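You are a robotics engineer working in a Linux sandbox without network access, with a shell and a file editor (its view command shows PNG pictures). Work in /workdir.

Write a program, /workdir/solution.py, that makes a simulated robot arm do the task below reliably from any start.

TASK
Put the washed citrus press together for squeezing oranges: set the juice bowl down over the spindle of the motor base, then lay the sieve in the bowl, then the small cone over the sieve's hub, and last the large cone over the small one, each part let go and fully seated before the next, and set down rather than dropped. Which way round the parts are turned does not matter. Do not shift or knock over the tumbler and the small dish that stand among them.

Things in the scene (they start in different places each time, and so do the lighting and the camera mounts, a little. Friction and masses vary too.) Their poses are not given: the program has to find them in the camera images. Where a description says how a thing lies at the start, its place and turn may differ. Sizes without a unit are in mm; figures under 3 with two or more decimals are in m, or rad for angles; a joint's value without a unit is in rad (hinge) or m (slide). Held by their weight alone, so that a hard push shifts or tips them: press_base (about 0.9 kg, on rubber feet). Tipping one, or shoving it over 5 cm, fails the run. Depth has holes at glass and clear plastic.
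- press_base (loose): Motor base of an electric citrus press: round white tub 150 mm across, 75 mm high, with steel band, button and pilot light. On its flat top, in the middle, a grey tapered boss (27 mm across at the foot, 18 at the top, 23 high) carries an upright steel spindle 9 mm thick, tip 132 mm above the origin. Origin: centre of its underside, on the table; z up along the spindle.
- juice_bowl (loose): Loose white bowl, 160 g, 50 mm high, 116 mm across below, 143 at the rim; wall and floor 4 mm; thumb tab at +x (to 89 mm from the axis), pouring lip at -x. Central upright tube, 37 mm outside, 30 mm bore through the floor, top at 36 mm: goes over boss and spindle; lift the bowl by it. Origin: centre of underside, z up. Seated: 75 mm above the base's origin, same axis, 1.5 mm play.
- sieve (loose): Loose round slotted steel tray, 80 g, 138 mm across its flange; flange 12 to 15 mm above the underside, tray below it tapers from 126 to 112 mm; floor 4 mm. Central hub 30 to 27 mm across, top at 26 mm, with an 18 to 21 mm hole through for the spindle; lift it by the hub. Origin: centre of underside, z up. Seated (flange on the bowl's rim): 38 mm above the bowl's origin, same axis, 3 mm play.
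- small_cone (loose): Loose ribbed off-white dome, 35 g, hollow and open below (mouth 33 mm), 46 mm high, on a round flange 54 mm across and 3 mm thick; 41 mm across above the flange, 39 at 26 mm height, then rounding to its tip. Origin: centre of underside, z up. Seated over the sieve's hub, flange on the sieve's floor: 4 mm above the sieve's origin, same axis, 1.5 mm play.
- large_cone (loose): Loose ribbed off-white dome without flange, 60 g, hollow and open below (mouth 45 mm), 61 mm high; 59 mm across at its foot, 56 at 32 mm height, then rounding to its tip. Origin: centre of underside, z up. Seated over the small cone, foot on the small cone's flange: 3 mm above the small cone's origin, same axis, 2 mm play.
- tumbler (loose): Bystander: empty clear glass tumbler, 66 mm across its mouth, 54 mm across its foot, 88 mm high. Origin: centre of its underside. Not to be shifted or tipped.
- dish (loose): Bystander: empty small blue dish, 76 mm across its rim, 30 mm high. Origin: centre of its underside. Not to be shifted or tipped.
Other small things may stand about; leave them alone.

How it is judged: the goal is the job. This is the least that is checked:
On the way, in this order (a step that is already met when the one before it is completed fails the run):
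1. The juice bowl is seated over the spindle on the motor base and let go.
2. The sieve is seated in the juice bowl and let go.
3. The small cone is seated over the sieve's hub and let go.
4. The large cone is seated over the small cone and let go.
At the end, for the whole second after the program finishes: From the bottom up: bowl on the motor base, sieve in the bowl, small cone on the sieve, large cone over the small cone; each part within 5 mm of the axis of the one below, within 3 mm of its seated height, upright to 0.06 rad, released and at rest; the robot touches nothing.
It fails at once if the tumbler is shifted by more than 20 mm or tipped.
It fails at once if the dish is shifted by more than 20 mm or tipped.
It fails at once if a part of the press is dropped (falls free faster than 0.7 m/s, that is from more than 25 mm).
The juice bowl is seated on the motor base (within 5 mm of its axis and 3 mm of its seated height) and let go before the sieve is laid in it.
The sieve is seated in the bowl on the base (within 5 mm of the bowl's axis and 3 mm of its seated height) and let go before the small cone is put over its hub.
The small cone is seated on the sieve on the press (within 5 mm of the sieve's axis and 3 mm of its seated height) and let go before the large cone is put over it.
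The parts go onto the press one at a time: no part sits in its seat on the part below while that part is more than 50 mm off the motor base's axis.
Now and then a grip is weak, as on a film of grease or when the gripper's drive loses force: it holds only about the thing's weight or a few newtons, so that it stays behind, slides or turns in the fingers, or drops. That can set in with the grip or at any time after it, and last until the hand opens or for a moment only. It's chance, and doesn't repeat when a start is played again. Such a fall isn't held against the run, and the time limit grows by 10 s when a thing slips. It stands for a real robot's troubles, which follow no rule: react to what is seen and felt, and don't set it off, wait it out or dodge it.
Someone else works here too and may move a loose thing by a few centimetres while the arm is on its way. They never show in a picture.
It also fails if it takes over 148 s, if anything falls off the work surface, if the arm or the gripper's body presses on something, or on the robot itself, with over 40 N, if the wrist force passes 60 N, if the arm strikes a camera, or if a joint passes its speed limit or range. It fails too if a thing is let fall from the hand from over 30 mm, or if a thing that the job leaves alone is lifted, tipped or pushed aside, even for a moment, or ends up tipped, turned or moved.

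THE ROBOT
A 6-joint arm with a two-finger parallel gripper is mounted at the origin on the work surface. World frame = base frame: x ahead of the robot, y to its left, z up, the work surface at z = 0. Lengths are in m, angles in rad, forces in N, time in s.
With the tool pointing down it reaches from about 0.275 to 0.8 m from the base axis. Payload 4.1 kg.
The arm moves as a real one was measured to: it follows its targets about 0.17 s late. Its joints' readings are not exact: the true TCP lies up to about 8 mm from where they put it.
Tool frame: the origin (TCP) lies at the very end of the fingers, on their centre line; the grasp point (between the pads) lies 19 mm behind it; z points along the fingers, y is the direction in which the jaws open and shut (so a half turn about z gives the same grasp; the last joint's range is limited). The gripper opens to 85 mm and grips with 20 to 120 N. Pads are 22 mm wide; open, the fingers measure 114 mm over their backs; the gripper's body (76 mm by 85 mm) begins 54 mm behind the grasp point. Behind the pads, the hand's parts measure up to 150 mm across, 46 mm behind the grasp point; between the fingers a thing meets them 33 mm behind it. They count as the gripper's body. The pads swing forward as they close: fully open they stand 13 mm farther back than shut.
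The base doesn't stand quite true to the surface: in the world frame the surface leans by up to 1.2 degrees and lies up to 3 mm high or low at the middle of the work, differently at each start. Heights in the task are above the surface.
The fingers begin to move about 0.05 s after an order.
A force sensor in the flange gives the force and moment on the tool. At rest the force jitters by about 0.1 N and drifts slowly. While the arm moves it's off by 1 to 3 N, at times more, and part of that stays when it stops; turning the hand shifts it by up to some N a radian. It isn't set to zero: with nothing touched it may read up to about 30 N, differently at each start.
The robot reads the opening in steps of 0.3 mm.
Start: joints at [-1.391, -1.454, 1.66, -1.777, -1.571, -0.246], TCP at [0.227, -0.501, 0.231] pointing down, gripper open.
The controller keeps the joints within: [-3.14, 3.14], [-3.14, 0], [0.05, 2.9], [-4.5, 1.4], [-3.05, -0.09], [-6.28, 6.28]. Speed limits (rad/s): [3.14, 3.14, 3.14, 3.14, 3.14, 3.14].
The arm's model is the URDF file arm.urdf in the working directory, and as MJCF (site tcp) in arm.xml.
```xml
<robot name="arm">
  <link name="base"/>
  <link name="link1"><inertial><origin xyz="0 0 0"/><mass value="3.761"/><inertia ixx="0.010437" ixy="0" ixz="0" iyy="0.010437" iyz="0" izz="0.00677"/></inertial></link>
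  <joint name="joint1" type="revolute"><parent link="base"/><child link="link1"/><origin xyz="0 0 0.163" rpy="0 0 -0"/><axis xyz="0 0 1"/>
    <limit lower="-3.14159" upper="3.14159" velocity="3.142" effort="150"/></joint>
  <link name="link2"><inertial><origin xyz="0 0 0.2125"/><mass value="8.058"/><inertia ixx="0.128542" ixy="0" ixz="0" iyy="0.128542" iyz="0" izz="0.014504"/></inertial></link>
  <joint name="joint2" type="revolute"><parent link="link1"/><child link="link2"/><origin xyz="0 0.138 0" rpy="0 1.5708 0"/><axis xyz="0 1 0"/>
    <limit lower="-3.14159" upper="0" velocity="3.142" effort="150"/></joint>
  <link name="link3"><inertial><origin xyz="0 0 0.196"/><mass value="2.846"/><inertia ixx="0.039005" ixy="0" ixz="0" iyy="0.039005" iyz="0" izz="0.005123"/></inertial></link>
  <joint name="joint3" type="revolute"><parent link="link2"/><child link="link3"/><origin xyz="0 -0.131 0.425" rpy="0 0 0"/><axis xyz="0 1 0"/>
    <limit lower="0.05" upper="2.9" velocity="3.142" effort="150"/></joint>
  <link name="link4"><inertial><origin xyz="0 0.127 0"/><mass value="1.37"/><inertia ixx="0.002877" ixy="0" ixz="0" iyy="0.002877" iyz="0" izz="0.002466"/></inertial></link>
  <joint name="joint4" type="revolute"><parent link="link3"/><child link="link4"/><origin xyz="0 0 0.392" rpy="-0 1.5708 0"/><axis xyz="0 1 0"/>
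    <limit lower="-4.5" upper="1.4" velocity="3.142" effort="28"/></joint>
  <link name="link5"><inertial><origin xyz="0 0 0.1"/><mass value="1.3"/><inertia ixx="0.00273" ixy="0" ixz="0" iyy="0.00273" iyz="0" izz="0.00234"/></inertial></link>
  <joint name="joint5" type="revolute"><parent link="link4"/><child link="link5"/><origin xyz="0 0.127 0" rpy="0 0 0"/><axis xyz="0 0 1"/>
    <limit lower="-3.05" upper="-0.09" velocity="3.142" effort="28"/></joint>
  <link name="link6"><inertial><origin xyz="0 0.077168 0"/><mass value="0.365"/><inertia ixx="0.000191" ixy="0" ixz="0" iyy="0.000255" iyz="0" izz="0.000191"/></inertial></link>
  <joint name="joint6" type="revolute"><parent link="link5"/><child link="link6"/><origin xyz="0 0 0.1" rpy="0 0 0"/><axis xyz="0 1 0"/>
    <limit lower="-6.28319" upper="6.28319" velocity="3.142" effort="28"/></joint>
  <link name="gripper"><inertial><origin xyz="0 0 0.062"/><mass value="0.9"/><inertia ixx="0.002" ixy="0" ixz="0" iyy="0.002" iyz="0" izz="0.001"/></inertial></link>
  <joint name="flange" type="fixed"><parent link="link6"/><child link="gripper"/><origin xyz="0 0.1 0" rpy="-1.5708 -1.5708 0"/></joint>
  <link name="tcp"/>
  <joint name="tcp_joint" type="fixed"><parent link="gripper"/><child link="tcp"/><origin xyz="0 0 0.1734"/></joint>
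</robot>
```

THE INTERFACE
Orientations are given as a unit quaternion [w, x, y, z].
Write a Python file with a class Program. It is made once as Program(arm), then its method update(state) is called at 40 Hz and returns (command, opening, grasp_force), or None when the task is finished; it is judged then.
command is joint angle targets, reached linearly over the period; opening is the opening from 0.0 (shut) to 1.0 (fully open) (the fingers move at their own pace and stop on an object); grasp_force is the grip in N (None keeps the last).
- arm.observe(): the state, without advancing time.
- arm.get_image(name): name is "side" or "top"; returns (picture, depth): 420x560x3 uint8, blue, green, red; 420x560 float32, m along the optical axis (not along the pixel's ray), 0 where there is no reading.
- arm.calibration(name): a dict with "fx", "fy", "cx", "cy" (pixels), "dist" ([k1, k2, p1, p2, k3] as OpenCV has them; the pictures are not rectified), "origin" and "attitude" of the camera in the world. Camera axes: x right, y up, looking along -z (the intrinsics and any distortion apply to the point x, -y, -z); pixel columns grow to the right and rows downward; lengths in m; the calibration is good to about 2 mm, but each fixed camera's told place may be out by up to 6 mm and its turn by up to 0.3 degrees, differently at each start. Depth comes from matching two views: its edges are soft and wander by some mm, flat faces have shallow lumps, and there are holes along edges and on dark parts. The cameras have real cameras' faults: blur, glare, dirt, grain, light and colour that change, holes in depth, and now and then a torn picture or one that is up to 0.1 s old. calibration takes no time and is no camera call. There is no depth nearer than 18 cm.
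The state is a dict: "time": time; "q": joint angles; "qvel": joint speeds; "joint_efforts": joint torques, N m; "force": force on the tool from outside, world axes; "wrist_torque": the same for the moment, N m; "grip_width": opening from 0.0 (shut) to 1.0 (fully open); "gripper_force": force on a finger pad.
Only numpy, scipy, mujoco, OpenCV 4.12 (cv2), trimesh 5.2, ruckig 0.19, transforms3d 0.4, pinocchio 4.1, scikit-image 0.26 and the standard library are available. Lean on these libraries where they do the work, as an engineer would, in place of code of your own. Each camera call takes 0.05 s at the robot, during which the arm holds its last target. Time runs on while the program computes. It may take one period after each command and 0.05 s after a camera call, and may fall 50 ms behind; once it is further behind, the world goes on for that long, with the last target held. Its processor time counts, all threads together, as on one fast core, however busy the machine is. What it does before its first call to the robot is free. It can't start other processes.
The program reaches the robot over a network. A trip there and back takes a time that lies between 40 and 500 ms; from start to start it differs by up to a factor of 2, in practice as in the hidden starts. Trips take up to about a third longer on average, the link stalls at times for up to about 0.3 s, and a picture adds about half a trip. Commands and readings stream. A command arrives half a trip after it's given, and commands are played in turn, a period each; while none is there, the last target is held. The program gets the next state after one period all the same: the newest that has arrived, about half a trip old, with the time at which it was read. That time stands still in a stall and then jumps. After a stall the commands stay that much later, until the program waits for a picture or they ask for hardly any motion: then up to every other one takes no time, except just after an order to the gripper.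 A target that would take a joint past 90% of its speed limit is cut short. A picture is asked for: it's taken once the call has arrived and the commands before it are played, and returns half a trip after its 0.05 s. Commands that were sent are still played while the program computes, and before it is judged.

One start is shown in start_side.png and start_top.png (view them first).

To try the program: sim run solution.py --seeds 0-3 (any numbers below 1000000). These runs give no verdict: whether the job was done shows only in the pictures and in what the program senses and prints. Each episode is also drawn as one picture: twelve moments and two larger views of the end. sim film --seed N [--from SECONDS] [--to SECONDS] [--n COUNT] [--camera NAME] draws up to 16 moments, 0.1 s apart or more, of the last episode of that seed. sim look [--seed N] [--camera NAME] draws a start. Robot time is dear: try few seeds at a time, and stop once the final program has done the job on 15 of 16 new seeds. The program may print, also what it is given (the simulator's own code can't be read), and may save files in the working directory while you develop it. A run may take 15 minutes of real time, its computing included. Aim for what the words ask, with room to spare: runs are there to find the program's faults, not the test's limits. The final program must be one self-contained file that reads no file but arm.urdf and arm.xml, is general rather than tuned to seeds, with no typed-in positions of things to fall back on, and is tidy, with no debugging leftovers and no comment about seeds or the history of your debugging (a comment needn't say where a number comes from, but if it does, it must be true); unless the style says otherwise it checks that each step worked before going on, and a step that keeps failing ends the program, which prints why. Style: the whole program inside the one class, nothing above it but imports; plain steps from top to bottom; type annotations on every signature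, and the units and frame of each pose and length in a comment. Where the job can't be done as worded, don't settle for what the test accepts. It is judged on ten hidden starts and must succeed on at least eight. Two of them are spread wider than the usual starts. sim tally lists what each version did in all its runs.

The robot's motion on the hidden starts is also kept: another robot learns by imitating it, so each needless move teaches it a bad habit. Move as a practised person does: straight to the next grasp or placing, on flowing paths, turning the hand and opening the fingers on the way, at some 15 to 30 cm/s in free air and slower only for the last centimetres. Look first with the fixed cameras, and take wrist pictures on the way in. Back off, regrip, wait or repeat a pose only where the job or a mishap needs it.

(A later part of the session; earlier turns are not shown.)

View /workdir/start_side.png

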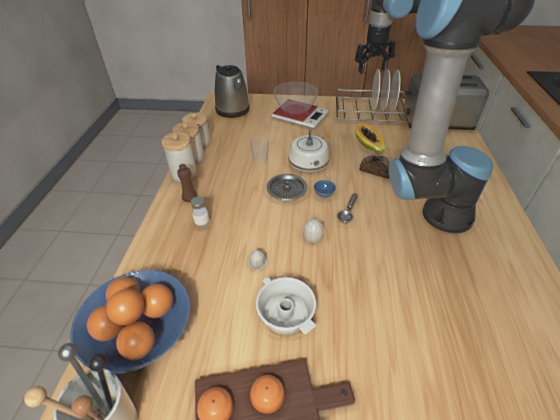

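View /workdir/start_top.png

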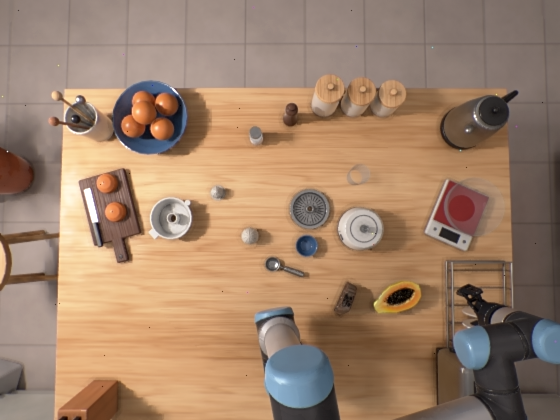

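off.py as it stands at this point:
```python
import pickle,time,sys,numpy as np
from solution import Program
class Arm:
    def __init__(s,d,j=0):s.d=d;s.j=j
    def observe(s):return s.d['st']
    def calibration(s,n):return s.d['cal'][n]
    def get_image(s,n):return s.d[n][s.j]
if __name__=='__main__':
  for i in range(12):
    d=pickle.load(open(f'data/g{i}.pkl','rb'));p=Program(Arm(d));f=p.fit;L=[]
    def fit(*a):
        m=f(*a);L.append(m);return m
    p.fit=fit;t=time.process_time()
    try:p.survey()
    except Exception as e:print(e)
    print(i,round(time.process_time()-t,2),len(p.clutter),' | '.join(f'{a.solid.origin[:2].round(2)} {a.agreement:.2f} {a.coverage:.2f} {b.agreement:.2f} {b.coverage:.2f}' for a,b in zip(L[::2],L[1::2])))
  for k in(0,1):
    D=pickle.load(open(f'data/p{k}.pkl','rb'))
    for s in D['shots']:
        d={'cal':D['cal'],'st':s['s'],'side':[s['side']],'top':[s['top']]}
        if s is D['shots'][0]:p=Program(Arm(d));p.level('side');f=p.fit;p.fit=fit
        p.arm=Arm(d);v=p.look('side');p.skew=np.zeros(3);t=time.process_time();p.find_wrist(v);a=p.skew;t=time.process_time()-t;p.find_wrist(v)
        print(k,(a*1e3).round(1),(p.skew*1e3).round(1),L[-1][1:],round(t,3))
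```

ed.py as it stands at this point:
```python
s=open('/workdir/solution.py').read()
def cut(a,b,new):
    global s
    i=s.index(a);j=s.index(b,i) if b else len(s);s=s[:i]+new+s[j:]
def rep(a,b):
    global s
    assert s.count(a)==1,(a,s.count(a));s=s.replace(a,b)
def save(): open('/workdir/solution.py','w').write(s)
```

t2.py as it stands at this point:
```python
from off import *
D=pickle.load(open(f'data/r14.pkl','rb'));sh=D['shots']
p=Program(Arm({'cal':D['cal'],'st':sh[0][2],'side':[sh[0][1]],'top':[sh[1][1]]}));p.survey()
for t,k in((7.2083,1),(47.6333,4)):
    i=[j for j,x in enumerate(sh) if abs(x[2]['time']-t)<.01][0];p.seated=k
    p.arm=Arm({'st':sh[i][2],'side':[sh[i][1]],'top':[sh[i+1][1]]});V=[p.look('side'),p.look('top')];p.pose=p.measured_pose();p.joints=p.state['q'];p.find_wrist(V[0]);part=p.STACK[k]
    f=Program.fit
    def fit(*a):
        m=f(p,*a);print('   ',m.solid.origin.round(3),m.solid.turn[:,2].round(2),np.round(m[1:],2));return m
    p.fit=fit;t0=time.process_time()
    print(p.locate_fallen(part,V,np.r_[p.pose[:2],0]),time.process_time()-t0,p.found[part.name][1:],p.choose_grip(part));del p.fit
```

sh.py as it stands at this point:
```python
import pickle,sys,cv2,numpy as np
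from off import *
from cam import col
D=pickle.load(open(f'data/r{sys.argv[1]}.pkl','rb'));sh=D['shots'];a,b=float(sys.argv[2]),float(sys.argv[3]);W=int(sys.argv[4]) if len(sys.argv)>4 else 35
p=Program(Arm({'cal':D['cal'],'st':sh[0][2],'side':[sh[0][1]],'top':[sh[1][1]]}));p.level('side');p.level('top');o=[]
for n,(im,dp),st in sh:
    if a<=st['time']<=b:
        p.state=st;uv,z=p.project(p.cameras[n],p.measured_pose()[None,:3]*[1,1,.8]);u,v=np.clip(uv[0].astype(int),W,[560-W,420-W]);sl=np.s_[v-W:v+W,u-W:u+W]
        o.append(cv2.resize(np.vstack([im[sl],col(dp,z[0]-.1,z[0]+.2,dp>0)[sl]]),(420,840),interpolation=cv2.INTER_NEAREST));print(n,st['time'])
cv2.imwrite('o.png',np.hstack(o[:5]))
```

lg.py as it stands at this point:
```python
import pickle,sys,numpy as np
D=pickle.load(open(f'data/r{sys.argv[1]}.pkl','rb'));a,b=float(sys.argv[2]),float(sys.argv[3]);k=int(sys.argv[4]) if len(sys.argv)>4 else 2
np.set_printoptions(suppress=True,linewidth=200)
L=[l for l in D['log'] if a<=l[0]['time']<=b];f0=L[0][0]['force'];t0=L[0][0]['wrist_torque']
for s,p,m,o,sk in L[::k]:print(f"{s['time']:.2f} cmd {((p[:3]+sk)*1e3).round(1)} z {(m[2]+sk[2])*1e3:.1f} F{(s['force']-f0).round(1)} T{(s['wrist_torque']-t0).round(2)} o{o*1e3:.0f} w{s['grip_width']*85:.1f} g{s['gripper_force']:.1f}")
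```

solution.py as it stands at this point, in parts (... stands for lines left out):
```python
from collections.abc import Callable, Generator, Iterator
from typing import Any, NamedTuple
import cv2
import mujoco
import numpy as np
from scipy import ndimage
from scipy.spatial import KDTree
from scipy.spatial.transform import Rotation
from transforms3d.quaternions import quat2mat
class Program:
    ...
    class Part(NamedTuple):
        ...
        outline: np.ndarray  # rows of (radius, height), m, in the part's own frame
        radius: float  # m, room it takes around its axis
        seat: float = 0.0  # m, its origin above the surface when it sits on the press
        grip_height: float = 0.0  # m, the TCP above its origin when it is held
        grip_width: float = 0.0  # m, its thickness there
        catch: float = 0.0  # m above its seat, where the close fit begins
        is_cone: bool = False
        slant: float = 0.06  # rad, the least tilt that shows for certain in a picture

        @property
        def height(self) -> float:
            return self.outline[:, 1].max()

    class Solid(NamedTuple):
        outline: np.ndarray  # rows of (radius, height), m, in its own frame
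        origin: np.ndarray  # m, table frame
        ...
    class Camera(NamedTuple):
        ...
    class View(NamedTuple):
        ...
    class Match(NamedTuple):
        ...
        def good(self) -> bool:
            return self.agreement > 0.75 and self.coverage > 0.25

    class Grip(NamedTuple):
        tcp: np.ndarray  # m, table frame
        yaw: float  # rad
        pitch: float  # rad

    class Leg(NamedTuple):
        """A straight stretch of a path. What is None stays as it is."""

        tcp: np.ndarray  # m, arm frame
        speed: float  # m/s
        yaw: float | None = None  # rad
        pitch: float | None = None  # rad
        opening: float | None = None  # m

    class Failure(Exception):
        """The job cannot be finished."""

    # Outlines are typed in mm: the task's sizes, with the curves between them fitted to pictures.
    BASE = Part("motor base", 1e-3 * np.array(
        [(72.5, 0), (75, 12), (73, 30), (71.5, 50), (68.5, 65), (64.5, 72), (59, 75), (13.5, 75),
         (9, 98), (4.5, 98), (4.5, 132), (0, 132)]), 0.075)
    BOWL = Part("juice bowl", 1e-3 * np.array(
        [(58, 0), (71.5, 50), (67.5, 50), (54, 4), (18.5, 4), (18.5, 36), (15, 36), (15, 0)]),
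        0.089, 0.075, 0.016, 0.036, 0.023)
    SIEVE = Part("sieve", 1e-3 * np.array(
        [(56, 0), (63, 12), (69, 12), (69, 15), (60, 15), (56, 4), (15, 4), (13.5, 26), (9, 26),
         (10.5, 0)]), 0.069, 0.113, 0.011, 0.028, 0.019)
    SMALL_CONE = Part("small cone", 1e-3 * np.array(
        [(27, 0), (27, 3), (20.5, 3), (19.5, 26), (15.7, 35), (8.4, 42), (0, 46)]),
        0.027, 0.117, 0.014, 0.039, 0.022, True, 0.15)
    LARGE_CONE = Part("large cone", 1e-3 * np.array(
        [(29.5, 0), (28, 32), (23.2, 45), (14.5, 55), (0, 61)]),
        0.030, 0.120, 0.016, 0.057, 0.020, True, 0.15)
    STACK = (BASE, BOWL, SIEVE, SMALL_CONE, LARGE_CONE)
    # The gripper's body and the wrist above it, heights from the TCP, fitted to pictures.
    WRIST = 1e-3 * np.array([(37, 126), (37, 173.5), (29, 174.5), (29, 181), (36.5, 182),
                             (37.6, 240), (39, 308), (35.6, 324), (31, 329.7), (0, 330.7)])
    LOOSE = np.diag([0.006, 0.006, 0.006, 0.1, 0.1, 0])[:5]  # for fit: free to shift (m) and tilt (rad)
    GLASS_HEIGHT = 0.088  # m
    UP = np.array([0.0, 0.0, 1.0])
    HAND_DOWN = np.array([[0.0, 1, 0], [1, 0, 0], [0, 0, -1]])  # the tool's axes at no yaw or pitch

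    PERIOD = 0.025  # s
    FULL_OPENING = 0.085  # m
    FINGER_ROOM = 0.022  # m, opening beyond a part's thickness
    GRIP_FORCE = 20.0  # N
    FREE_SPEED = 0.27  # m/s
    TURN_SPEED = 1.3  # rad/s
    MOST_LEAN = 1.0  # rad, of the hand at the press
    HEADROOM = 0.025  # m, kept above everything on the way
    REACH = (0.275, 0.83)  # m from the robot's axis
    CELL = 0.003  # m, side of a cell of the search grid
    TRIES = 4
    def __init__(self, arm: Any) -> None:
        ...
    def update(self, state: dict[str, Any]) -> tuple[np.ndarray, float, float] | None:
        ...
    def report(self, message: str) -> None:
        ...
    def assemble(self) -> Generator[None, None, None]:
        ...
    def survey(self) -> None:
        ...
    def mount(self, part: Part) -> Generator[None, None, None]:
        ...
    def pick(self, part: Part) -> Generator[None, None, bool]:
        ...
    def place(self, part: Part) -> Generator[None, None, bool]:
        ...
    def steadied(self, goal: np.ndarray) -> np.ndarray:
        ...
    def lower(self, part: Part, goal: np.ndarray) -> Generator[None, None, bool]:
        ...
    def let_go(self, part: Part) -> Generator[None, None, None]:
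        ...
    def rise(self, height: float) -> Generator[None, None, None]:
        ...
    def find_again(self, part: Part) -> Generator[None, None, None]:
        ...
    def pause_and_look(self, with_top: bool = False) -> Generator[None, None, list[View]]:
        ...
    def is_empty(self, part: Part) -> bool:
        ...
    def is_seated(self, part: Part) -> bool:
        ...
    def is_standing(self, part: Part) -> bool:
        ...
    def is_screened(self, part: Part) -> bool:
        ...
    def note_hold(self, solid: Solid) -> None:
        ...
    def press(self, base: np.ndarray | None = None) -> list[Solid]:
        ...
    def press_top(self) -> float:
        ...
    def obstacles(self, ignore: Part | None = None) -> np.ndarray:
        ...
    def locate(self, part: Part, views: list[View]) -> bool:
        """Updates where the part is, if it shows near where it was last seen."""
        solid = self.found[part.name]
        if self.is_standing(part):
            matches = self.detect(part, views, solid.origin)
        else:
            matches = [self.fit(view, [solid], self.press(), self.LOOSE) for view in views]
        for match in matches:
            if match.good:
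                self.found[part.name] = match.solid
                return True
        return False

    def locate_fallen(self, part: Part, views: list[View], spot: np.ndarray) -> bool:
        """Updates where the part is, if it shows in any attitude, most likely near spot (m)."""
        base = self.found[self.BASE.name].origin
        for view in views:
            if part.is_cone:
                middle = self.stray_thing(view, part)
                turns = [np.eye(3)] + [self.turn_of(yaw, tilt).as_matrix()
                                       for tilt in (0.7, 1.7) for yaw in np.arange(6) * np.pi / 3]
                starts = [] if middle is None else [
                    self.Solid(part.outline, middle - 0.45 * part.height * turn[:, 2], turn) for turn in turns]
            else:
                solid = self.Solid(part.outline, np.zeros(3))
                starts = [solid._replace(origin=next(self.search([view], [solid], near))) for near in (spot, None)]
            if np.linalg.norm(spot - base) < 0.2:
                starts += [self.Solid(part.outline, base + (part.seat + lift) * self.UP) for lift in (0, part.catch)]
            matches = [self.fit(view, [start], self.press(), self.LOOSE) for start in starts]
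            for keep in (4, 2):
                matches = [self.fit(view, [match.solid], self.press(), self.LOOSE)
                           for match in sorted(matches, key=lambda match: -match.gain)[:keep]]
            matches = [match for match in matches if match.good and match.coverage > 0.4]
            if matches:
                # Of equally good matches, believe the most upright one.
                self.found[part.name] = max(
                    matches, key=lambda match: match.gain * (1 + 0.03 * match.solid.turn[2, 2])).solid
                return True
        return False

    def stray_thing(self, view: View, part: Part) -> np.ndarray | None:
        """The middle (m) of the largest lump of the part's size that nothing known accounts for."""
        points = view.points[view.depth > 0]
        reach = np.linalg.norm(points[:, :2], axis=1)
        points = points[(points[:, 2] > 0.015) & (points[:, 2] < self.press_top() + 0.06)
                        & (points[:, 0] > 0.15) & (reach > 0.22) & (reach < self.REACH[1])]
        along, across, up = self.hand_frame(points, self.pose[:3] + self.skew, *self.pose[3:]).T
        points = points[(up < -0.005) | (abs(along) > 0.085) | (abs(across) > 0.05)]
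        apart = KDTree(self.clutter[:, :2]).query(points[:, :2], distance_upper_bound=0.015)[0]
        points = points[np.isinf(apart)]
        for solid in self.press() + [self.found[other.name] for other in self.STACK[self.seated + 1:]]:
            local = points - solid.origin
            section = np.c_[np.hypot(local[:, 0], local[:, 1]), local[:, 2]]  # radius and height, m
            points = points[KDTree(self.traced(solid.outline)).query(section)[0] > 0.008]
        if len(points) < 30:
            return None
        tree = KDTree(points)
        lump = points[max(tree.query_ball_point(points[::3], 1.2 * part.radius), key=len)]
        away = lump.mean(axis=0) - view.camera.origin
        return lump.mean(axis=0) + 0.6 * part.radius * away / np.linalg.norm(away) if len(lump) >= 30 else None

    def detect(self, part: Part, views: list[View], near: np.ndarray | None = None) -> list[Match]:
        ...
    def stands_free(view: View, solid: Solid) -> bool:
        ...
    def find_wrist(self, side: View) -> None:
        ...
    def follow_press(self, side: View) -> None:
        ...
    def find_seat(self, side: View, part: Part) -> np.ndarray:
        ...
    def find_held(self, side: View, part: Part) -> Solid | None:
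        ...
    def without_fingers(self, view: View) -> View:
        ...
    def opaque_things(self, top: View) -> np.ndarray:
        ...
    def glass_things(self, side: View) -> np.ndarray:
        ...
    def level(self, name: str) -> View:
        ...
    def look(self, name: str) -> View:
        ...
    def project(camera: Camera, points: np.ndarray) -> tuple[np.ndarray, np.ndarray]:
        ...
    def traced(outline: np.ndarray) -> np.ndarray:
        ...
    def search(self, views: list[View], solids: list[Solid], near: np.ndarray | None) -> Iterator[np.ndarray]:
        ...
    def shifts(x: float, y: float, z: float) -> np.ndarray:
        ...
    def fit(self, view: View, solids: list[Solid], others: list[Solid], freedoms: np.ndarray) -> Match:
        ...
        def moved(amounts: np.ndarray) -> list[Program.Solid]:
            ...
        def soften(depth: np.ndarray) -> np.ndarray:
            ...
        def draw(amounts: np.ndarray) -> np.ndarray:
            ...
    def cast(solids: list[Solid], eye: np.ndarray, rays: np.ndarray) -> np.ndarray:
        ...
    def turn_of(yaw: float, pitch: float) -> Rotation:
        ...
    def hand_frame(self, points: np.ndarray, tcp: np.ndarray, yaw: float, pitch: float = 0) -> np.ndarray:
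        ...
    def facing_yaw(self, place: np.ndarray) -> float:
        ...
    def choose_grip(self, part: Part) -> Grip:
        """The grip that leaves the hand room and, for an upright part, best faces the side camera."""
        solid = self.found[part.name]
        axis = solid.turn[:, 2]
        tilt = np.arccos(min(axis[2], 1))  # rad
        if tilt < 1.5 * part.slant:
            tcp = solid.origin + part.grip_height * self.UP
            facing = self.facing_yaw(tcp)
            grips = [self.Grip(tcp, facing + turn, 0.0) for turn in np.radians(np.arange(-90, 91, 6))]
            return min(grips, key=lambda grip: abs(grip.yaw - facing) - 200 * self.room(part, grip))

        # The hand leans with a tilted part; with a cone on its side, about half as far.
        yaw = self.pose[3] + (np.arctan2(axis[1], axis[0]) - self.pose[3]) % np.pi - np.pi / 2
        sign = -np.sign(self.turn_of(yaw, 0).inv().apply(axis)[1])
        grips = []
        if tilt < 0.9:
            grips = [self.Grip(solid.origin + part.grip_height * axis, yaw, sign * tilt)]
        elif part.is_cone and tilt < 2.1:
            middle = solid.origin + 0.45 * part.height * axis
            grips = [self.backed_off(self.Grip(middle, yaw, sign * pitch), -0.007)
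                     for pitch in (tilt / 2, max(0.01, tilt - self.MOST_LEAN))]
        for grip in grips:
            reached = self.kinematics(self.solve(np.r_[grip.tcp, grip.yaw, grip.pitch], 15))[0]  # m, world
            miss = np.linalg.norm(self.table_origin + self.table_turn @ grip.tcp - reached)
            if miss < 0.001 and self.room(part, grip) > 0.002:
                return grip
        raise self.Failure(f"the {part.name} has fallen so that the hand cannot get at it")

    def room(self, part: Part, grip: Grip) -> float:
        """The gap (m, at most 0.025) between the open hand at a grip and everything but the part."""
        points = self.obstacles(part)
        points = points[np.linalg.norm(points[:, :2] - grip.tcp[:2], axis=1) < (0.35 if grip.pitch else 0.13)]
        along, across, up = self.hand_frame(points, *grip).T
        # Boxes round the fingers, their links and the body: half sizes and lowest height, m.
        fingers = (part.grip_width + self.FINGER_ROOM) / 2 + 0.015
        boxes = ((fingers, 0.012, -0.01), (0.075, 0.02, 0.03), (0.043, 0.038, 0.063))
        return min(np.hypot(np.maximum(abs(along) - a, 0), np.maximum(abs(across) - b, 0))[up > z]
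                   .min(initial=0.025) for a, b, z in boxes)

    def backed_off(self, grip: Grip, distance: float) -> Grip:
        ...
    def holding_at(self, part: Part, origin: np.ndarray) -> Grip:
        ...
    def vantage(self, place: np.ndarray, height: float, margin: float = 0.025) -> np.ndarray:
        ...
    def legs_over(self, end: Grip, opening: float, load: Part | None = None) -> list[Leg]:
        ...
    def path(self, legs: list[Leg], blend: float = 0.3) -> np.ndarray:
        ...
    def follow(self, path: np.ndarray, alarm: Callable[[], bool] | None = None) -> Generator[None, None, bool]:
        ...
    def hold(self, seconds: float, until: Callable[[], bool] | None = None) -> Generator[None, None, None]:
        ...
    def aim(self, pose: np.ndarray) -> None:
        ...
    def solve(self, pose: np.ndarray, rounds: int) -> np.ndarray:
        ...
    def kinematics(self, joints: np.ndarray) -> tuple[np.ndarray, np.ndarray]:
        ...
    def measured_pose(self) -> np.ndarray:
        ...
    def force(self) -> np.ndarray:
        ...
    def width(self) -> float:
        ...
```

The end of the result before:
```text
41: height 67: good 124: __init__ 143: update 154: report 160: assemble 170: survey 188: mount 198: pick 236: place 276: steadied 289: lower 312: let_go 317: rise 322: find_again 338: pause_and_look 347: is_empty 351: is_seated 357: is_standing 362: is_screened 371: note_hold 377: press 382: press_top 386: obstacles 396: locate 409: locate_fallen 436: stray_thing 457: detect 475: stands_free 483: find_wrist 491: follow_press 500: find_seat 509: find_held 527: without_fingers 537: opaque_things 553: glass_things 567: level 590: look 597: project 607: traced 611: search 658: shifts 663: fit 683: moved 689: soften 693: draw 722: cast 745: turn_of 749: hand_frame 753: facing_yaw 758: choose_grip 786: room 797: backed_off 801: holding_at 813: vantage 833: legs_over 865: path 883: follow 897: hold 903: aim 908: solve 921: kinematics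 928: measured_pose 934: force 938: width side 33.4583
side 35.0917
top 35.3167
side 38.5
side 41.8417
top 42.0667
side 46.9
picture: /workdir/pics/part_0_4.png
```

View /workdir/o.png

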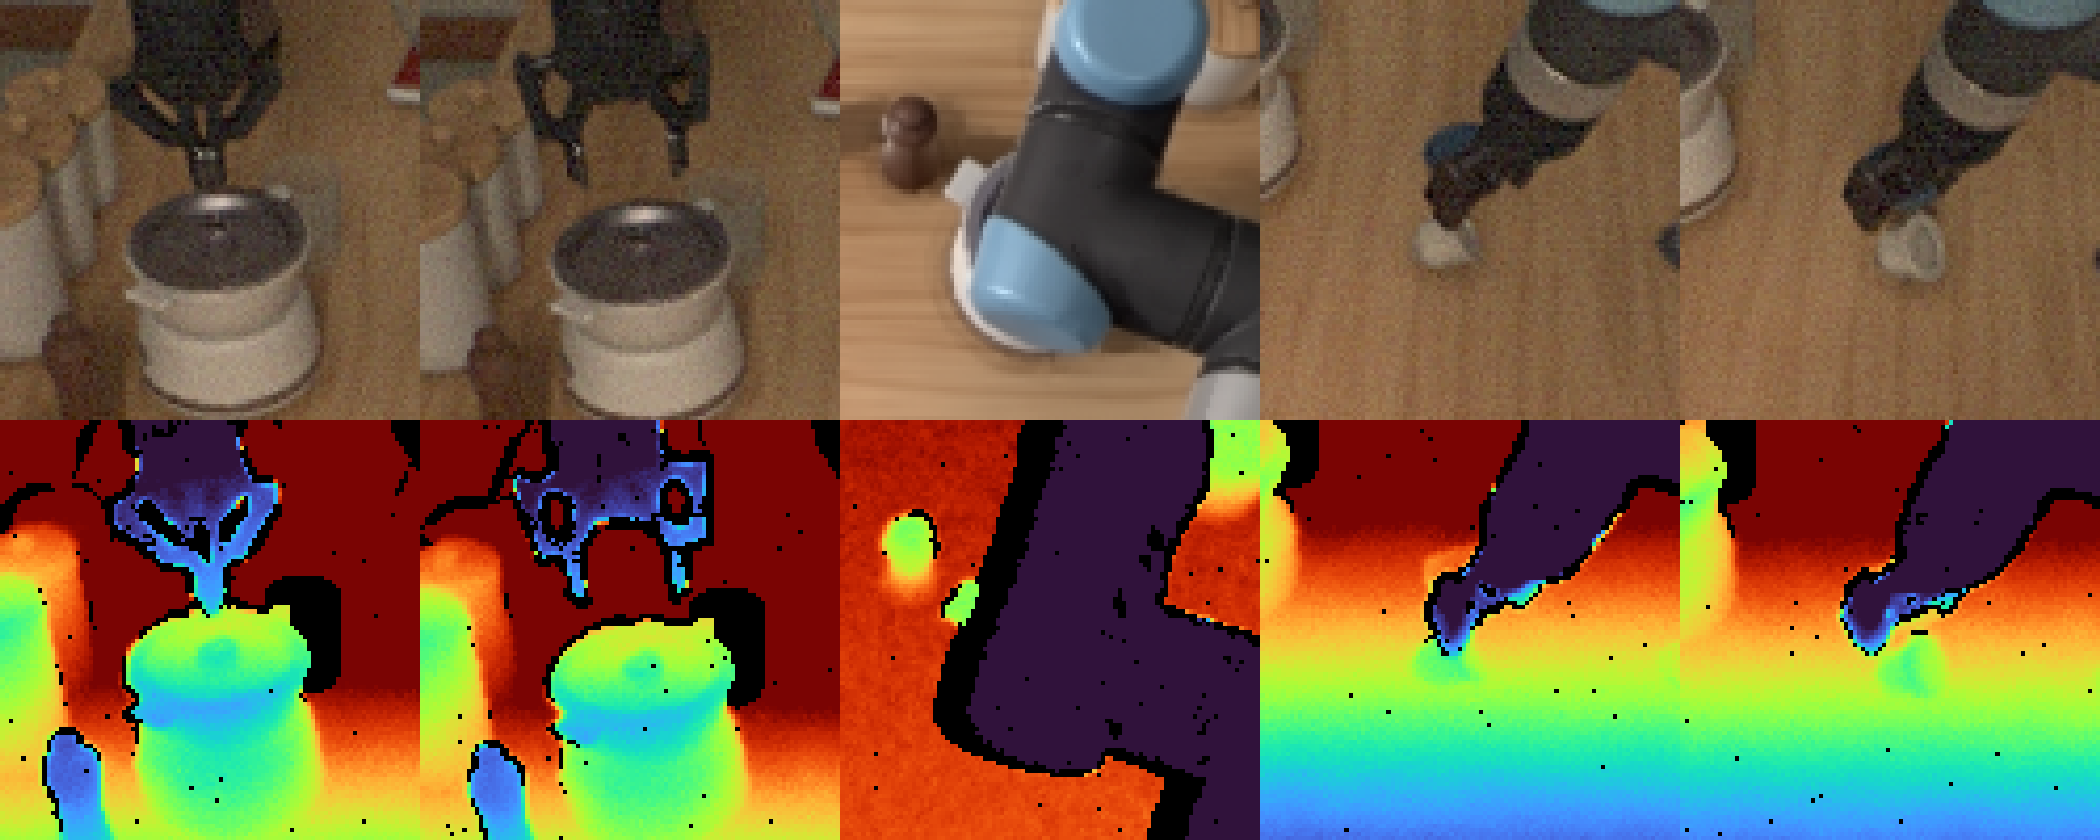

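```bash
cd /workdir; cat > t3.py <<'E'
from off import *
import cv2
D=pickle.load(open(f'data/r16.pkl','rb'));sh=D['shots']
p=Program(Arm({'cal':D['cal'],'st':sh[0][2],'side':[sh[0][1]],'top':[sh[1][1]]}));p.survey();p.seated=3;part=p.SMALL_CONE;ims=[]
cav=np.vstack([np.array([(0,40),(14,28),(16.5,0)])*1e-3,part.outline])
for i in [j for j,x in enumerate(sh) if x[0]=='top' and j>2 and x[2]['time']>34]:
    p.arm=Arm({'st':sh[i][2],'side':[sh[i-1][1]],'top':[sh[i][1]]});V=[p.look('side'),p.look('top')];p.pose=p.measured_pose();p.find_wrist(V[0])
    print(sh[i][2]['time'],[p.stray_thing(v,part) for v in V]);mid=p.stray_thing(V[0],part)
    for v,im in zip(V,(sh[i-1][1][0],sh[i][1][0])):
        u,w=p.project(v.camera,mid[None])[0][0].astype(int);ims.append(cv2.resize(im[w-20:w+20,u-20:u+20],(240,240),interpolation=cv2.INTER_CUBIC))
        for ol in(part.outline,cav):
            o=[]
            for yaw in np.arange(8)*np.pi/4:
                T=p.turn_of(yaw,1.9).as_matrix();org=mid-.02*T[:,2];org[2]=.0265
                m=p.fit(v,[p.Solid(ol,org,T)],[],np.diag([.006,.006,.001,0,0,.3])[[0,1,2,5]]);o.append(f'{np.degrees(np.arctan2(*m.solid.turn[1::-1,2])):4.0f}:{m.gain:3.0f}/{m.agreement:.2f}')
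            print('  ',' '.join(o))
cv2.imwrite('o.png',np.hstack(ims))
E
OMP_NUM_THREADS=1 python3 t3.py
```

View /workdir/o.png

```text
35.3167 [array([0.49959778, 0.01002577, 0.01836389]), array([0.49387227, 0.01292921, 0.01549855])]
    -99: 15/0.54   -9: 66/0.78    6:124/0.99   24:101/0.87   98: 12/0.58  135: 45/0.72  165: 71/0.80 -162: 25/0.55
    -95: 12/0.51   -3: 90/0.84    6:118/0.96   25:101/0.87   98: 12/0.58  135: 45/0.72  165: 69/0.79 -151: 10/0.48
   -111: 62/0.78  -32: 42/0.72    1: 76/0.89   35: 49/0.74  107: 44/0.73  129: 47/0.74  164: 43/0.69 -125: 61/0.73
   -113: 65/0.75  -19: 54/0.73    2: 80/0.86   32: 44/0.67  109: 42/0.70  131: 53/0.75  170: 38/0.60 -125: 64/0.78
42.0667 [array([4.76324668e-01, 4.15364940e-04, 1.88488281e-02]), array([0.47722405, 0.00412752, 0.02141281])]
    -95: 47/0.62  -14:122/0.84   -6:120/0.85   51: 81/0.62   92: 85/0.74  117: 80/0.67  168: 70/0.75 -162: 48/0.61
    -85: 54/0.56  -18:133/0.91   -9:128/0.89   51: 81/0.62   92: 85/0.74  118: 80/0.67  164: 79/0.79 -156: 59/0.59
   -101: 33/0.67  -27: 69/0.80  -11: 69/0.82   55: 32/0.69   89: 34/0.66  123: 30/0.64  170: 23/0.61 -147: 38/0.68
    -97: 24/0.62  -26: 76/0.85  -14: 70/0.82   54: 28/0.60   94: 35/0.63  125: 31/0.61  174: 17/0.58 -147: 41/0.69
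48.0 [array([ 0.4758717 , -0.00088049,  0.01920231]), array([ 0.16555333, -0.68216434,  0.13754896])]
   -105: 50/0.63  -11:116/0.84   -5:112/0.85   49: 60/0.64   97: 83/0.74  123: 86/0.73  165: 74/0.73 -157: 35/0.53
    -99: 50/0.55  -17:118/0.85   -8:124/0.86   49: 60/0.64   97: 83/0.74  123: 86/0.73  162: 80/0.76 -151: 42/0.57
    -90:  0/0.00  -45:  0/0.00    0:  0/0.00   45:  0/0.00   90:  0/0.00  135:  0/0.00 -180:  0/0.00 -135:  0/0.00
    -90:  0/0.00  -45:  0/0.00    0:  0/0.00   45:  0/0.00   90:  0/0.00  135:  0/0.00 -180:  0/0.00 -135:  0/0.00
52.425 [array([ 0.17466798, -0.68342275,  0.13514981]), array([0.47549494, 0.00747433, 0.01509477])]
    -90:  0/0.00  -45:  0/0.00    0:  0/0.00   45:  0/0.00   90:  0/1.00  135:  0/0.00 -179:  0/0.00 -135:  0/0.00
    -90:  0/0.00  -45:  0/0.00    0:  0/0.00   45:  0/0.00   90:  0/1.00  135:  0/0.00 -179:  0/0.00 -135:  0/0.00
   -104: -8/0.32  -78: 15/0.46   15: -1/0.24   60: 17/0.45  100: -2/0.36  161:  6/0.46  177: 10/0.55 -162:-12/0.30
   -104:-15/0.27  -71: 17/0.43  -15: -0/0.34   60: 17/0.44  100: -2/0.36  159:  0/0.45  177:  9/0.55 -171:  6/0.42
```

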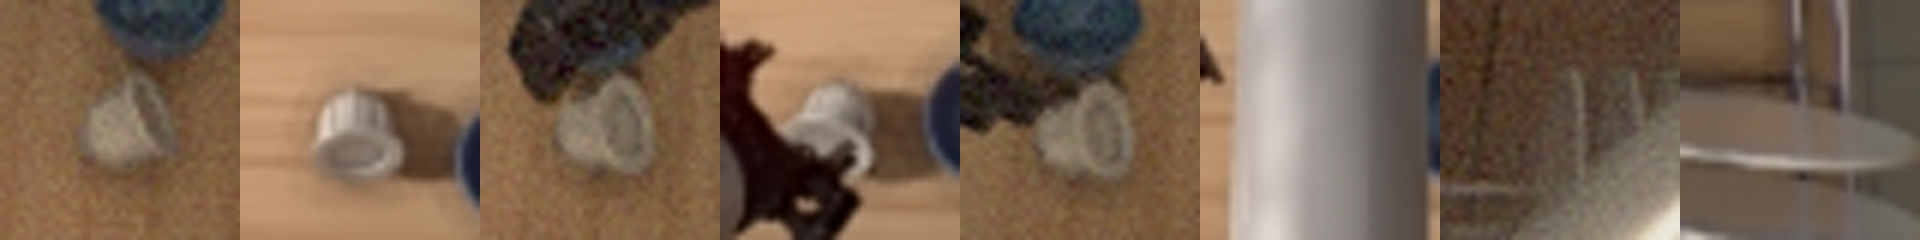

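```bash
cd /workdir; python3 - <<'E'
from ed import *
rep("0.1, 0.1, 0])[:5]","0.1, 0.1, 0.1])")
rep("for tilt in (0.7, 1.7) for yaw","for tilt in (0.7, 1.75) for yaw")
rep("& (points[:, 0] > 0.15) & (reach > 0.22)","& (points[:, 0] > 0.15) & (abs(points[:, 1]) < 0.55)\n                        & (reach > 0.22)")
rep("        if tilt < 0.9:","        if tilt < self.MOST_LEAN:")
rep('''        along, across, up = self.hand_frame(points, *grip).T
''','''        if grip.pitch:  # what a tilted part hangs on is between the fingers with it
            points = points[np.linalg.norm(points - grip.tcp, axis=1) > 1.4 * part.radius]
        along, across, up = self.hand_frame(points, *grip).T
''')
cut('''        """Updates where the part is, if it shows near''',"    def locate_fallen(",'''        """Updates where the part is; False if it is no longer near where it was last seen."""
        solid = self.found[part.name]
        if self.is_standing(part):
            matches = self.detect(part, views, solid.origin)
            if matches:
                self.found[part.name] = matches[0].solid
            return bool(matches)
        match = self.fit(views[0], [solid], self.press(), self.LOOSE)
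        if match.good:
            self.found[part.name] = match.solid
        # The leaning hand may hide a fallen part, which was seen a moment ago.
        return match.good or match.coverage <= 0.5 * match.agreement

''')
save()
E
OMP_NUM_THREADS=1 python3 t2.py | tail -3; cat > t4.py <<'E'
from off import *
D=pickle.load(open(f'data/r16.pkl','rb'));sh=D['shots']
p=Program(Arm({'cal':D['cal'],'st':sh[0][2],'side':[sh[0][1]],'top':[sh[1][1]]}));p.survey();p.seated=3;part=p.SMALL_CONE
for i in [j for j,x in enumerate(sh) if x[0]=='top' and j>2 and x[2]['time']>34]:
    p.arm=Arm({'st':sh[i][2],'side':[sh[i-1][1]],'top':[sh[i][1]]});V=[p.look('side'),p.look('top')];p.pose=p.measured_pose();p.joints=p.state['q'];p.find_wrist(V[0])
    for v in V:
        t=time.process_time();r=p.locate_fallen(part,[v],np.r_[p.pose[:2],0]);print(r,round(time.process_time()-t,2),p.found[part.name].origin.round(3),p.found[part.name].turn[:,2].round(2))
        try:print('    ',p.choose_grip(part))
        except Exception as e:print('    ',e)
E
OMP_NUM_THREADS=1 python3 t4.py
```

```text
True 1.236366534 (array([0.4808781 , 0.32283601, 0.14103032]), array([[ 0.53379893, -0.54490996,  0.64663114],
       [ 0.84460035,  0.30618408, -0.43920559],
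       [ 0.04133933,  0.78059237,  0.62367188]])) Grip(tcp=array([0.4912242 , 0.31580872, 0.15100907]), yaw=np.float64(-2.167440249867911), pitch=np.float64(-0.8973649936091053))
True 1.13 [0.482 0.008 0.023] [ 0.92  0.32 -0.23]
     Grip(tcp=array([0.49537103, 0.01315444, 0.01421328]), yaw=np.float64(-4.378499750900215), pitch=np.float64(0.9011742045178656))
True 0.98 [0.501 0.03  0.021] [-0.36 -0.93 -0.03]
     Grip(tcp=array([0.49560605, 0.01519572, 0.01513444]), yaw=np.float64(-3.514423033615709), pitch=np.float64(-0.8006141853628075))
True 1.03 [0.461 0.014 0.031] [ 0.91 -0.14 -0.4 ]
     the small cone has fallen so that the hand cannot get at it
True 0.96 [0.46  0.017 0.027] [ 0.84 -0.51 -0.18]
     Grip(tcp=array([0.47300593, 0.00862705, 0.01835979]), yaw=np.float64(-2.1154918152943676), pitch=np.float64(-0.7542368213329826))
True 1.01 [0.46  0.012 0.03 ] [ 0.91 -0.13 -0.38]
     the small cone has fallen so that the hand cannot get at it
False 0.01 [0.46  0.012 0.03 ] [ 0.91 -0.13 -0.38]
     the small cone has fallen so that the hand cannot get at it
False 0.02 [0.46  0.012 0.03 ] [ 0.91 -0.13 -0.38]
     the small cone has fallen so that the hand cannot get at it
True 0.94 [0.458 0.014 0.029] [ 0.91 -0.35 -0.23]
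     the small cone has fallen so that the hand cannot get at it
```

```bash
cd /workdir; python3 - <<'E'
from ed import *
rep("that shows for certain in a picture\n","that shows for certain in a picture\n        lying: float = 0.0  # rad, a cone's tilt when it lies on its side\n")
rep("0.022, True, 0.15)","0.022, True, 0.15, 1.9)");rep("0.020, True, 0.15)","0.020, True, 0.15, 1.63)")
cut("    LOOSE =","    GLASS_HEIGHT =",'''    # Freedoms for fit, in m and rad: of a part in any attitude, and of a cone on the surface.
    LOOSE = np.diag([0.006, 0.006, 0.006, 0.1, 0.1, 0.1])
    ROLLING = np.diag([0.006, 0.006, 0, 0, 0, 0.3])[[0, 1, 5]]
''')
rep('''        match = self.fit(views[0], [solid], self.press(), self.LOOSE)
''','''        rolls = part.is_cone and abs(solid.turn[2, 2] - np.cos(part.lying)) < 1e-6
        match = self.fit(views[0], [solid], self.press(), self.ROLLING if rolls else self.LOOSE)
''')
cut("    def locate_fallen(","    def stray_thing(",'''    def locate_fallen(self, part: Part, views: list[View], spot: np.ndarray) -> bool:
        """Updates where the part is, if it shows in any attitude, most likely near spot (m)."""
        for view in views:
            for starts, freedoms in self.likely_falls(part, view, spot):
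                for keep in (4, 2, 1):
                    matches = sorted((self.fit(view, [start], self.press(), freedoms) for start in starts),
                                     key=lambda match: -match.gain)
                    starts = [match.solid for match in matches[:keep]]
                if matches and matches[0].agreement > 0.8 and matches[0].coverage > 0.4:
                    self.found[part.name] = matches[0].solid
                    return True
        return False

    def likely_falls(self, part: Part, view: View, spot: np.ndarray) -> Iterator[tuple[list[Solid], np.ndarray]]:
        """Sets of first guesses at how a part came to rest, each with its freedoms for fit."""
        base = self.found[self.BASE.name].origin
        upright = self.Solid(part.outline, np.zeros(3))
        starts = [upright._replace(origin=base + (part.seat + lift) * self.UP) for lift in (0, part.catch)]
        if not part.is_cone:
            starts += [upright._replace(origin=next(self.search([view], [upright], near))) for near in (spot, None)]
        elif (middle := self.stray_thing(view, part)) is not None:
            def about_middle(yaw: float, tilt: float) -> Program.Solid:
                turn = self.turn_of(yaw, tilt).as_matrix()
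                return self.Solid(part.outline, middle - 0.45 * part.height * turn[:, 2], turn)

            def on_surface(solid: Program.Solid) -> Program.Solid:
                lowest = part.outline @ [-np.hypot(*solid.turn[:2, 2]), solid.turn[2, 2]]  # m from its origin
                return solid._replace(origin=np.r_[solid.origin[:2], -lowest.min()])

            yaws = np.arange(6) * np.pi / 3
            if middle[2] < 0.04:
                resting = [about_middle(0, 0)] + [about_middle(yaw, part.lying) for yaw in yaws]
                yield [on_surface(solid) for solid in resting], self.ROLLING
            starts += [about_middle(0, 0)] + [about_middle(yaw, tilt) for tilt in (0.7, 1.7) for yaw in yaws]
        yield starts, self.LOOSE

''')
save()
E
OMP_NUM_THREADS=1 python3 t2.py | tail -3;OMP_NUM_THREADS=1 python3 t4.py;  (cat solution.py wrap.txt drop.txt; echo "DROP={3:1.15,4:1.5};VERB=0") > dd.py; sim run dd.py --seeds 3-6
```

```text
True 1.217611153 (array([0.4808781 , 0.32283601, 0.14103032]), array([[ 0.53379893, -0.54490996,  0.64663114],
       [ 0.84460035,  0.30618408, -0.43920559],
       [ 0.04133933,  0.78059237,  0.62367188]])) Grip(tcp=array([0.4912242 , 0.31580872, 0.15100907]), yaw=np.float64(-2.167440249867911), pitch=np.float64(-0.8973649936091053))
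True 0.35 [0.48  0.011 0.027] [ 0.92  0.23 -0.32]
     the small cone has fallen so that the hand cannot get at it
True 0.31 [0.478 0.013 0.027] [ 0.95  0.01 -0.32]
     the small cone has fallen so that the hand cannot get at it
True 0.35 [0.46  0.014 0.027] [ 0.93 -0.18 -0.32]
     the small cone has fallen so that the hand cannot get at it
True 0.31 [0.46  0.014 0.027] [ 0.87 -0.38 -0.32]
     the small cone has fallen so that the hand cannot get at it
True 0.36 [0.459 0.011 0.027] [ 0.94 -0.13 -0.32]
     the small cone has fallen so that the hand cannot get at it
False 0.25 [0.459 0.011 0.027] [ 0.94 -0.13 -0.32]
     the small cone has fallen so that the hand cannot get at it
False 0.28 [0.459 0.011 0.027] [ 0.94 -0.13 -0.32]
     the small cone has fallen so that the hand cannot get at it
True 0.28 [0.459 0.011 0.027] [ 0.92 -0.23 -0.32]
     the small cone has fallen so that the hand cannot get at it
seed 3: ran (49.24 s, 5.77 s of it while the program computed)
  peaks (forces smoothed over 0.04 s; joint_speed as a share of its limit): {'wrist_N': 16.4, 'joint_speed': 0.38}; upsets: ['juice_bowl was moved 25 mm at 2.7 s']
  printed:
    AIM juice bowl [480.1 321.7  95.5] [  0.3   1.2 -16.7] [ 0. -0.]
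    CONTACT 0.3
     12.41 s  juice bowl seated
    AIM sieve [481.2 321.3 128.1] [  1.    0.6 -11.2] [0. 0.]
    CONTACT 0.4
     20.85 s  sieve seated
    DROP 3 25.4167 [0.387 0.201 0.133 2.656 0.   ]
     26.45 s  cannot see the small cone in the fingers
     26.45 s  the small cone slipped out of the fingers
    AIM small cone [481.1 318.  135.2] [  1.2  -2.3 -14.2] [ 0. -0.]
    CONTACT 1.2
     37.21 s  small cone seated
    DROP 4 42.3333 [ 0.535  0.252  0.193 -3.006 -0.   ]
     43.00 s  cannot see the large cone in the fingers
     43.83 s  cannot see the large cone in the fingers
     43.83 s  the large cone slipped out of the fingers
     45.83 s  large cone seated
     47.82 s  the press is together
    saved r18
seed 4: ran (35.52 s, 4.38 s of it while the program computed)
  peaks (forces smoothed over 0.04 s; joint_speed as a share of its limit): {'wrist_N': 10.15, 'joint_speed': 0.29}
  printed:
    AIM juice bowl [695.  -98.2 104.2] [ -0.2  -1.4 -15.5] [ 0. -0.]
    CONTACT 2.6
     12.78 s  juice bowl seated
     17.20 s  the sieve slipped out of the fingers
    AIM sieve [695.9 -96.5 136.4] [ 1.3  0.  -9.9] [ 0. -0.]
    CONTACT 0.2
     26.16 s  sieve seated
    DROP 3 30.7917 [ 0.567  0.005  0.153 -3.04   0.   ]
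     31.77 s  cannot see the small cone in the fingers
     31.77 s  the small cone slipped out of the fingers
     33.59 s  giving up: the small cone has fallen so that the hand cannot get at it
    saved r17
seed 5: ran (48.52 s, 5.46 s of it while the program computed)
  peaks (forces smoothed over 0.04 s; joint_speed as a share of its limit): {'wrist_N': 17.77, 'joint_speed': 0.45}
  printed:
    AIM juice bowl [ 462.6 -268.4  100.6] [  1.    0.9 -15.8] [ 0. -0.]
    CONTACT 1.0
     11.93 s  juice bowl seated
    AIM sieve [ 463.3 -270.7  132.7] [  1.5  -1.1 -10.9] [0. 0.]
    CONTACT 0.5
     22.33 s  sieve seated
    DROP 3 26.75 [ 0.598 -0.2    0.16  -2.834  0.   ]
     27.67 s  cannot see the small cone in the fingers
     27.67 s  the small cone slipped out of the fingers
    AIM small cone [ 461.8 -268.9  139.2] [  0.6   0.  -13.4] [ 0. -0.]
    CONTACT 1.0
     37.60 s  small cone seated
    DROP 4 42.5583 [ 0.511 -0.191  0.197  2.817  0.   ]
     43.23 s  cannot see the large cone in the fingers
     43.99 s  cannot see the large cone in the fingers
     43.99 s  the large cone slipped out of the fingers
     45.91 s  giving up: the large cone has fallen so that the hand cannot get at it
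    saved r19
seed 6: ran (59.45 s, 3.91 s of it while the program computed)
  peaks (forces smoothed over 0.04 s; joint_speed as a share of its limit): {'wrist_N': 13.4, 'joint_speed': 0.2}
  printed:
    AIM juice bowl [ 498.5 -372.    94.8] [  0.7  -0.9 -16.9] [ 0. -0.]
    CONTACT 1.3
     11.79 s  juice bowl seated
    AIM sieve [ 498.2 -378.5  128.4] [ -0.6  -1.9 -12.2] [0. 0.]
    CONTACT 1.4
     23.46 s  sieve seated
    DROP 3 29.3917 [ 0.527  0.139  0.085 -3.039  0.   ]
     30.27 s  the small cone slipped out of the fingers
    AIM small cone [ 499.7 -376.7  134.7] [  1.4  -0.4 -15. ] [0. 0.]
    CONTACT 1.3
     40.04 s  small cone seated
    DROP 4 46.0333 [ 0.462 -0.055  0.145  3.135 -0.   ]
     47.11 s  the large cone slipped out of the fingers
    AIM large cone [ 499.8 -374.8  144.7] [  1.6   0.6 -20.7] [0. 0.]
    CONTACT 0.6
     57.06 s  large cone seated
     58.03 s  the press is together
    saved r20
seed 3 drawn, picture: /workdir/pics/film_35_3.png
seed 4 drawn, picture: /workdir/pics/film_35_4.png
seed 5 drawn, picture: /workdir/pics/film_35_5.png
seed 6 drawn, picture: /workdir/pics/film_35_6.png
4 run
```

```bash
cd /workdir; python3 sh.py 19 44 47 40; cp o.png a.png; python3 sh.py 18 44 47 45; python3 -c "
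import cv2,numpy as np
cv2.imwrite('o.png',np.hstack([cv2.imread('a.png'),cv2.imread('o.png')]))"; python3 lg.py 17 16.3 17.6 3
cat > t5.py <<'E'
from off import *
D=pickle.load(open(f'data/r{sys.argv[1]}.pkl','rb'));sh=D['shots']
p=Program(Arm({'cal':D['cal'],'st':sh[0][2],'side':[sh[0][1]],'top':[sh[1][1]]}));p.survey();p.seated=int(sys.argv[2]);part=p.STACK[p.seated]
i=len(sh)-1
p.arm=Arm({'st':sh[i][2],'side':[sh[i-1][1]],'top':[sh[i][1]]});V=[p.look('side'),p.look('top')];p.pose=p.measured_pose();p.joints=p.state['q'];p.find_wrist(V[0]);p.follow_press(V[0])
print(p.locate_fallen(part,V,np.r_[p.pose[:2],0]),p.found[part.name].origin.round(3),p.found[part.name].turn[:,2].round(2),p.found['motor base'].origin)
r=p.room
def room(a,g):
    print(g,r(a,g));return r(a,g)
p.room=room
try:print(p.choose_grip(part))
except Exception as e:print(e)
E
python3 t5.py 19 4; python3 t5.py 17 3
```

View /workdir/o.png

```text
side 45.6833
top 45.9083
side 45.5917
top 45.825
16.30 cmd [ 459.3 -297.9   11. ] z 12.1 F[0. 0. 0.] T[0. 0. 0.] o0 w48.5 g0.0
16.37 cmd [ 459.3 -297.9   11. ] z 11.5 F[0.3 0.2 0.2] T[ 0.01 -0.    0.  ] o0 w39.2 g0.0
16.45 cmd [ 459.3 -297.9   11. ] z 11.2 F[-2.4  2.2 10.6] T[ 0.46  0.66 -0.01] o0 w27.5 g21.9
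16.52 cmd [ 459.3 -297.9   11.6] z 11.3 F[-1.   1.1  6. ] T[ 0.24  0.28 -0.01] o0 w27.5 g19.7
16.60 cmd [ 459.3 -297.9   14.5] z 11.3 F[-0.7  1.3  6. ] T[ 0.24  0.28 -0.  ] o0 w27.5 g19.8
16.67 cmd [ 460.1 -297.3   21.2] z 11.3 F[-0.4  0.9  5.2] T[0.13 0.19 0.  ] o0 w27.5 g19.7
16.74 cmd [ 463.  -294.8   31.8] z 11.5 F[0.7 0.4 1. ] T[-0.04 -0.09 -0.  ] o0 w27.5 g19.6
16.82 cmd [ 469.3 -289.5   44.8] z 12.9 F[0.3 0.4 1.4] T[-0.02 -0.1  -0.  ] o0 w27.5 g19.6
16.89 cmd [ 478.7 -281.6   58.2] z 16.8 F[-0.6  0.4  0.5] T[-0.04  0.11  0.01] o0 w26.7 g19.6
16.98 cmd [ 489.9 -272.2   71.7] z 24.9 F[-0.5 -0.7  0.8] T[-0.07  0.17  0.01] o0 w24.5 g19.4
17.05 cmd [ 500.2 -263.5   83.7] z 35.3 F[1.  1.1 0.6] T[-0.05  0.08 -0.01] o0 w13.3 g0.0
17.12 cmd [ 505.9 -258.7   90.5] z 47.4 F[-1.7 -0.6  0. ] T[-0.05  0.07  0.  ] o0 w1.6 g0.0
17.20 cmd [ 507.2 -257.6   92. ] z 60.3 F[1.1 0.9 2.3] T[-0.02  0.   -0.01] o50 w0.0 g0.0
17.27 cmd [ 507.2 -257.6   92. ] z 72.7 F[ 1.1 -0.5  1.3] T[ 0.06 -0.07 -0.01] o50 w0.0 g0.0
17.34 cmd [ 507.2 -257.6   92. ] z 81.4 F[1.8 1.8 2.2] T[ 0.1  -0.11 -0.01] o50 w0.0 g0.0
17.43 cmd [ 507.2 -257.6   92. ] z 87.8 F[1.  0.5 0.7] T[ 0.08 -0.09 -0.01] o50 w8.3 g0.0
17.50 cmd [ 507.2 -257.6   92. ] z 90.3 F[1. 1. 1.] T[ 0.05 -0.05 -0.01] o50 w19.5 g0.0
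17.57 cmd [ 507.2 -257.6   92. ] z 91.3 F[1.  1.  0.7] T[ 0.03 -0.04 -0.01] o50 w30.7 g0.0
True [ 0.468 -0.252  0.149] [ 0.27  0.95 -0.16] [ 0.46154198 -0.27409698  0.        ]
Grip(tcp=array([ 0.47386674, -0.23139398,  0.14043911]), yaw=np.float64(-3.4138758472597113), pitch=np.float64(0.8652175153572419)) 0.0
Grip(tcp=array([ 0.47404378, -0.23075993,  0.13976424]), yaw=np.float64(-3.4138758472597113), pitch=np.float64(0.7304350307144838)) 0.0
the large cone has fallen so that the hand cannot get at it
True [0.471 0.047 0.027] [ 0.94 -0.13 -0.32] [ 0.69531546 -0.09965752  0.        ]
Grip(tcp=array([0.48473535, 0.04554039, 0.0160945 ]), yaw=np.float64(-1.7072305328417374), pitch=np.float64(-0.95)) 0.0
Grip(tcp=array([0.48494402, 0.04551175, 0.01581502]), yaw=np.float64(-1.7072305328417374), pitch=np.float64(-0.8999999999999999)) 0.0
the small cone has fallen so that the hand cannot get at it
```

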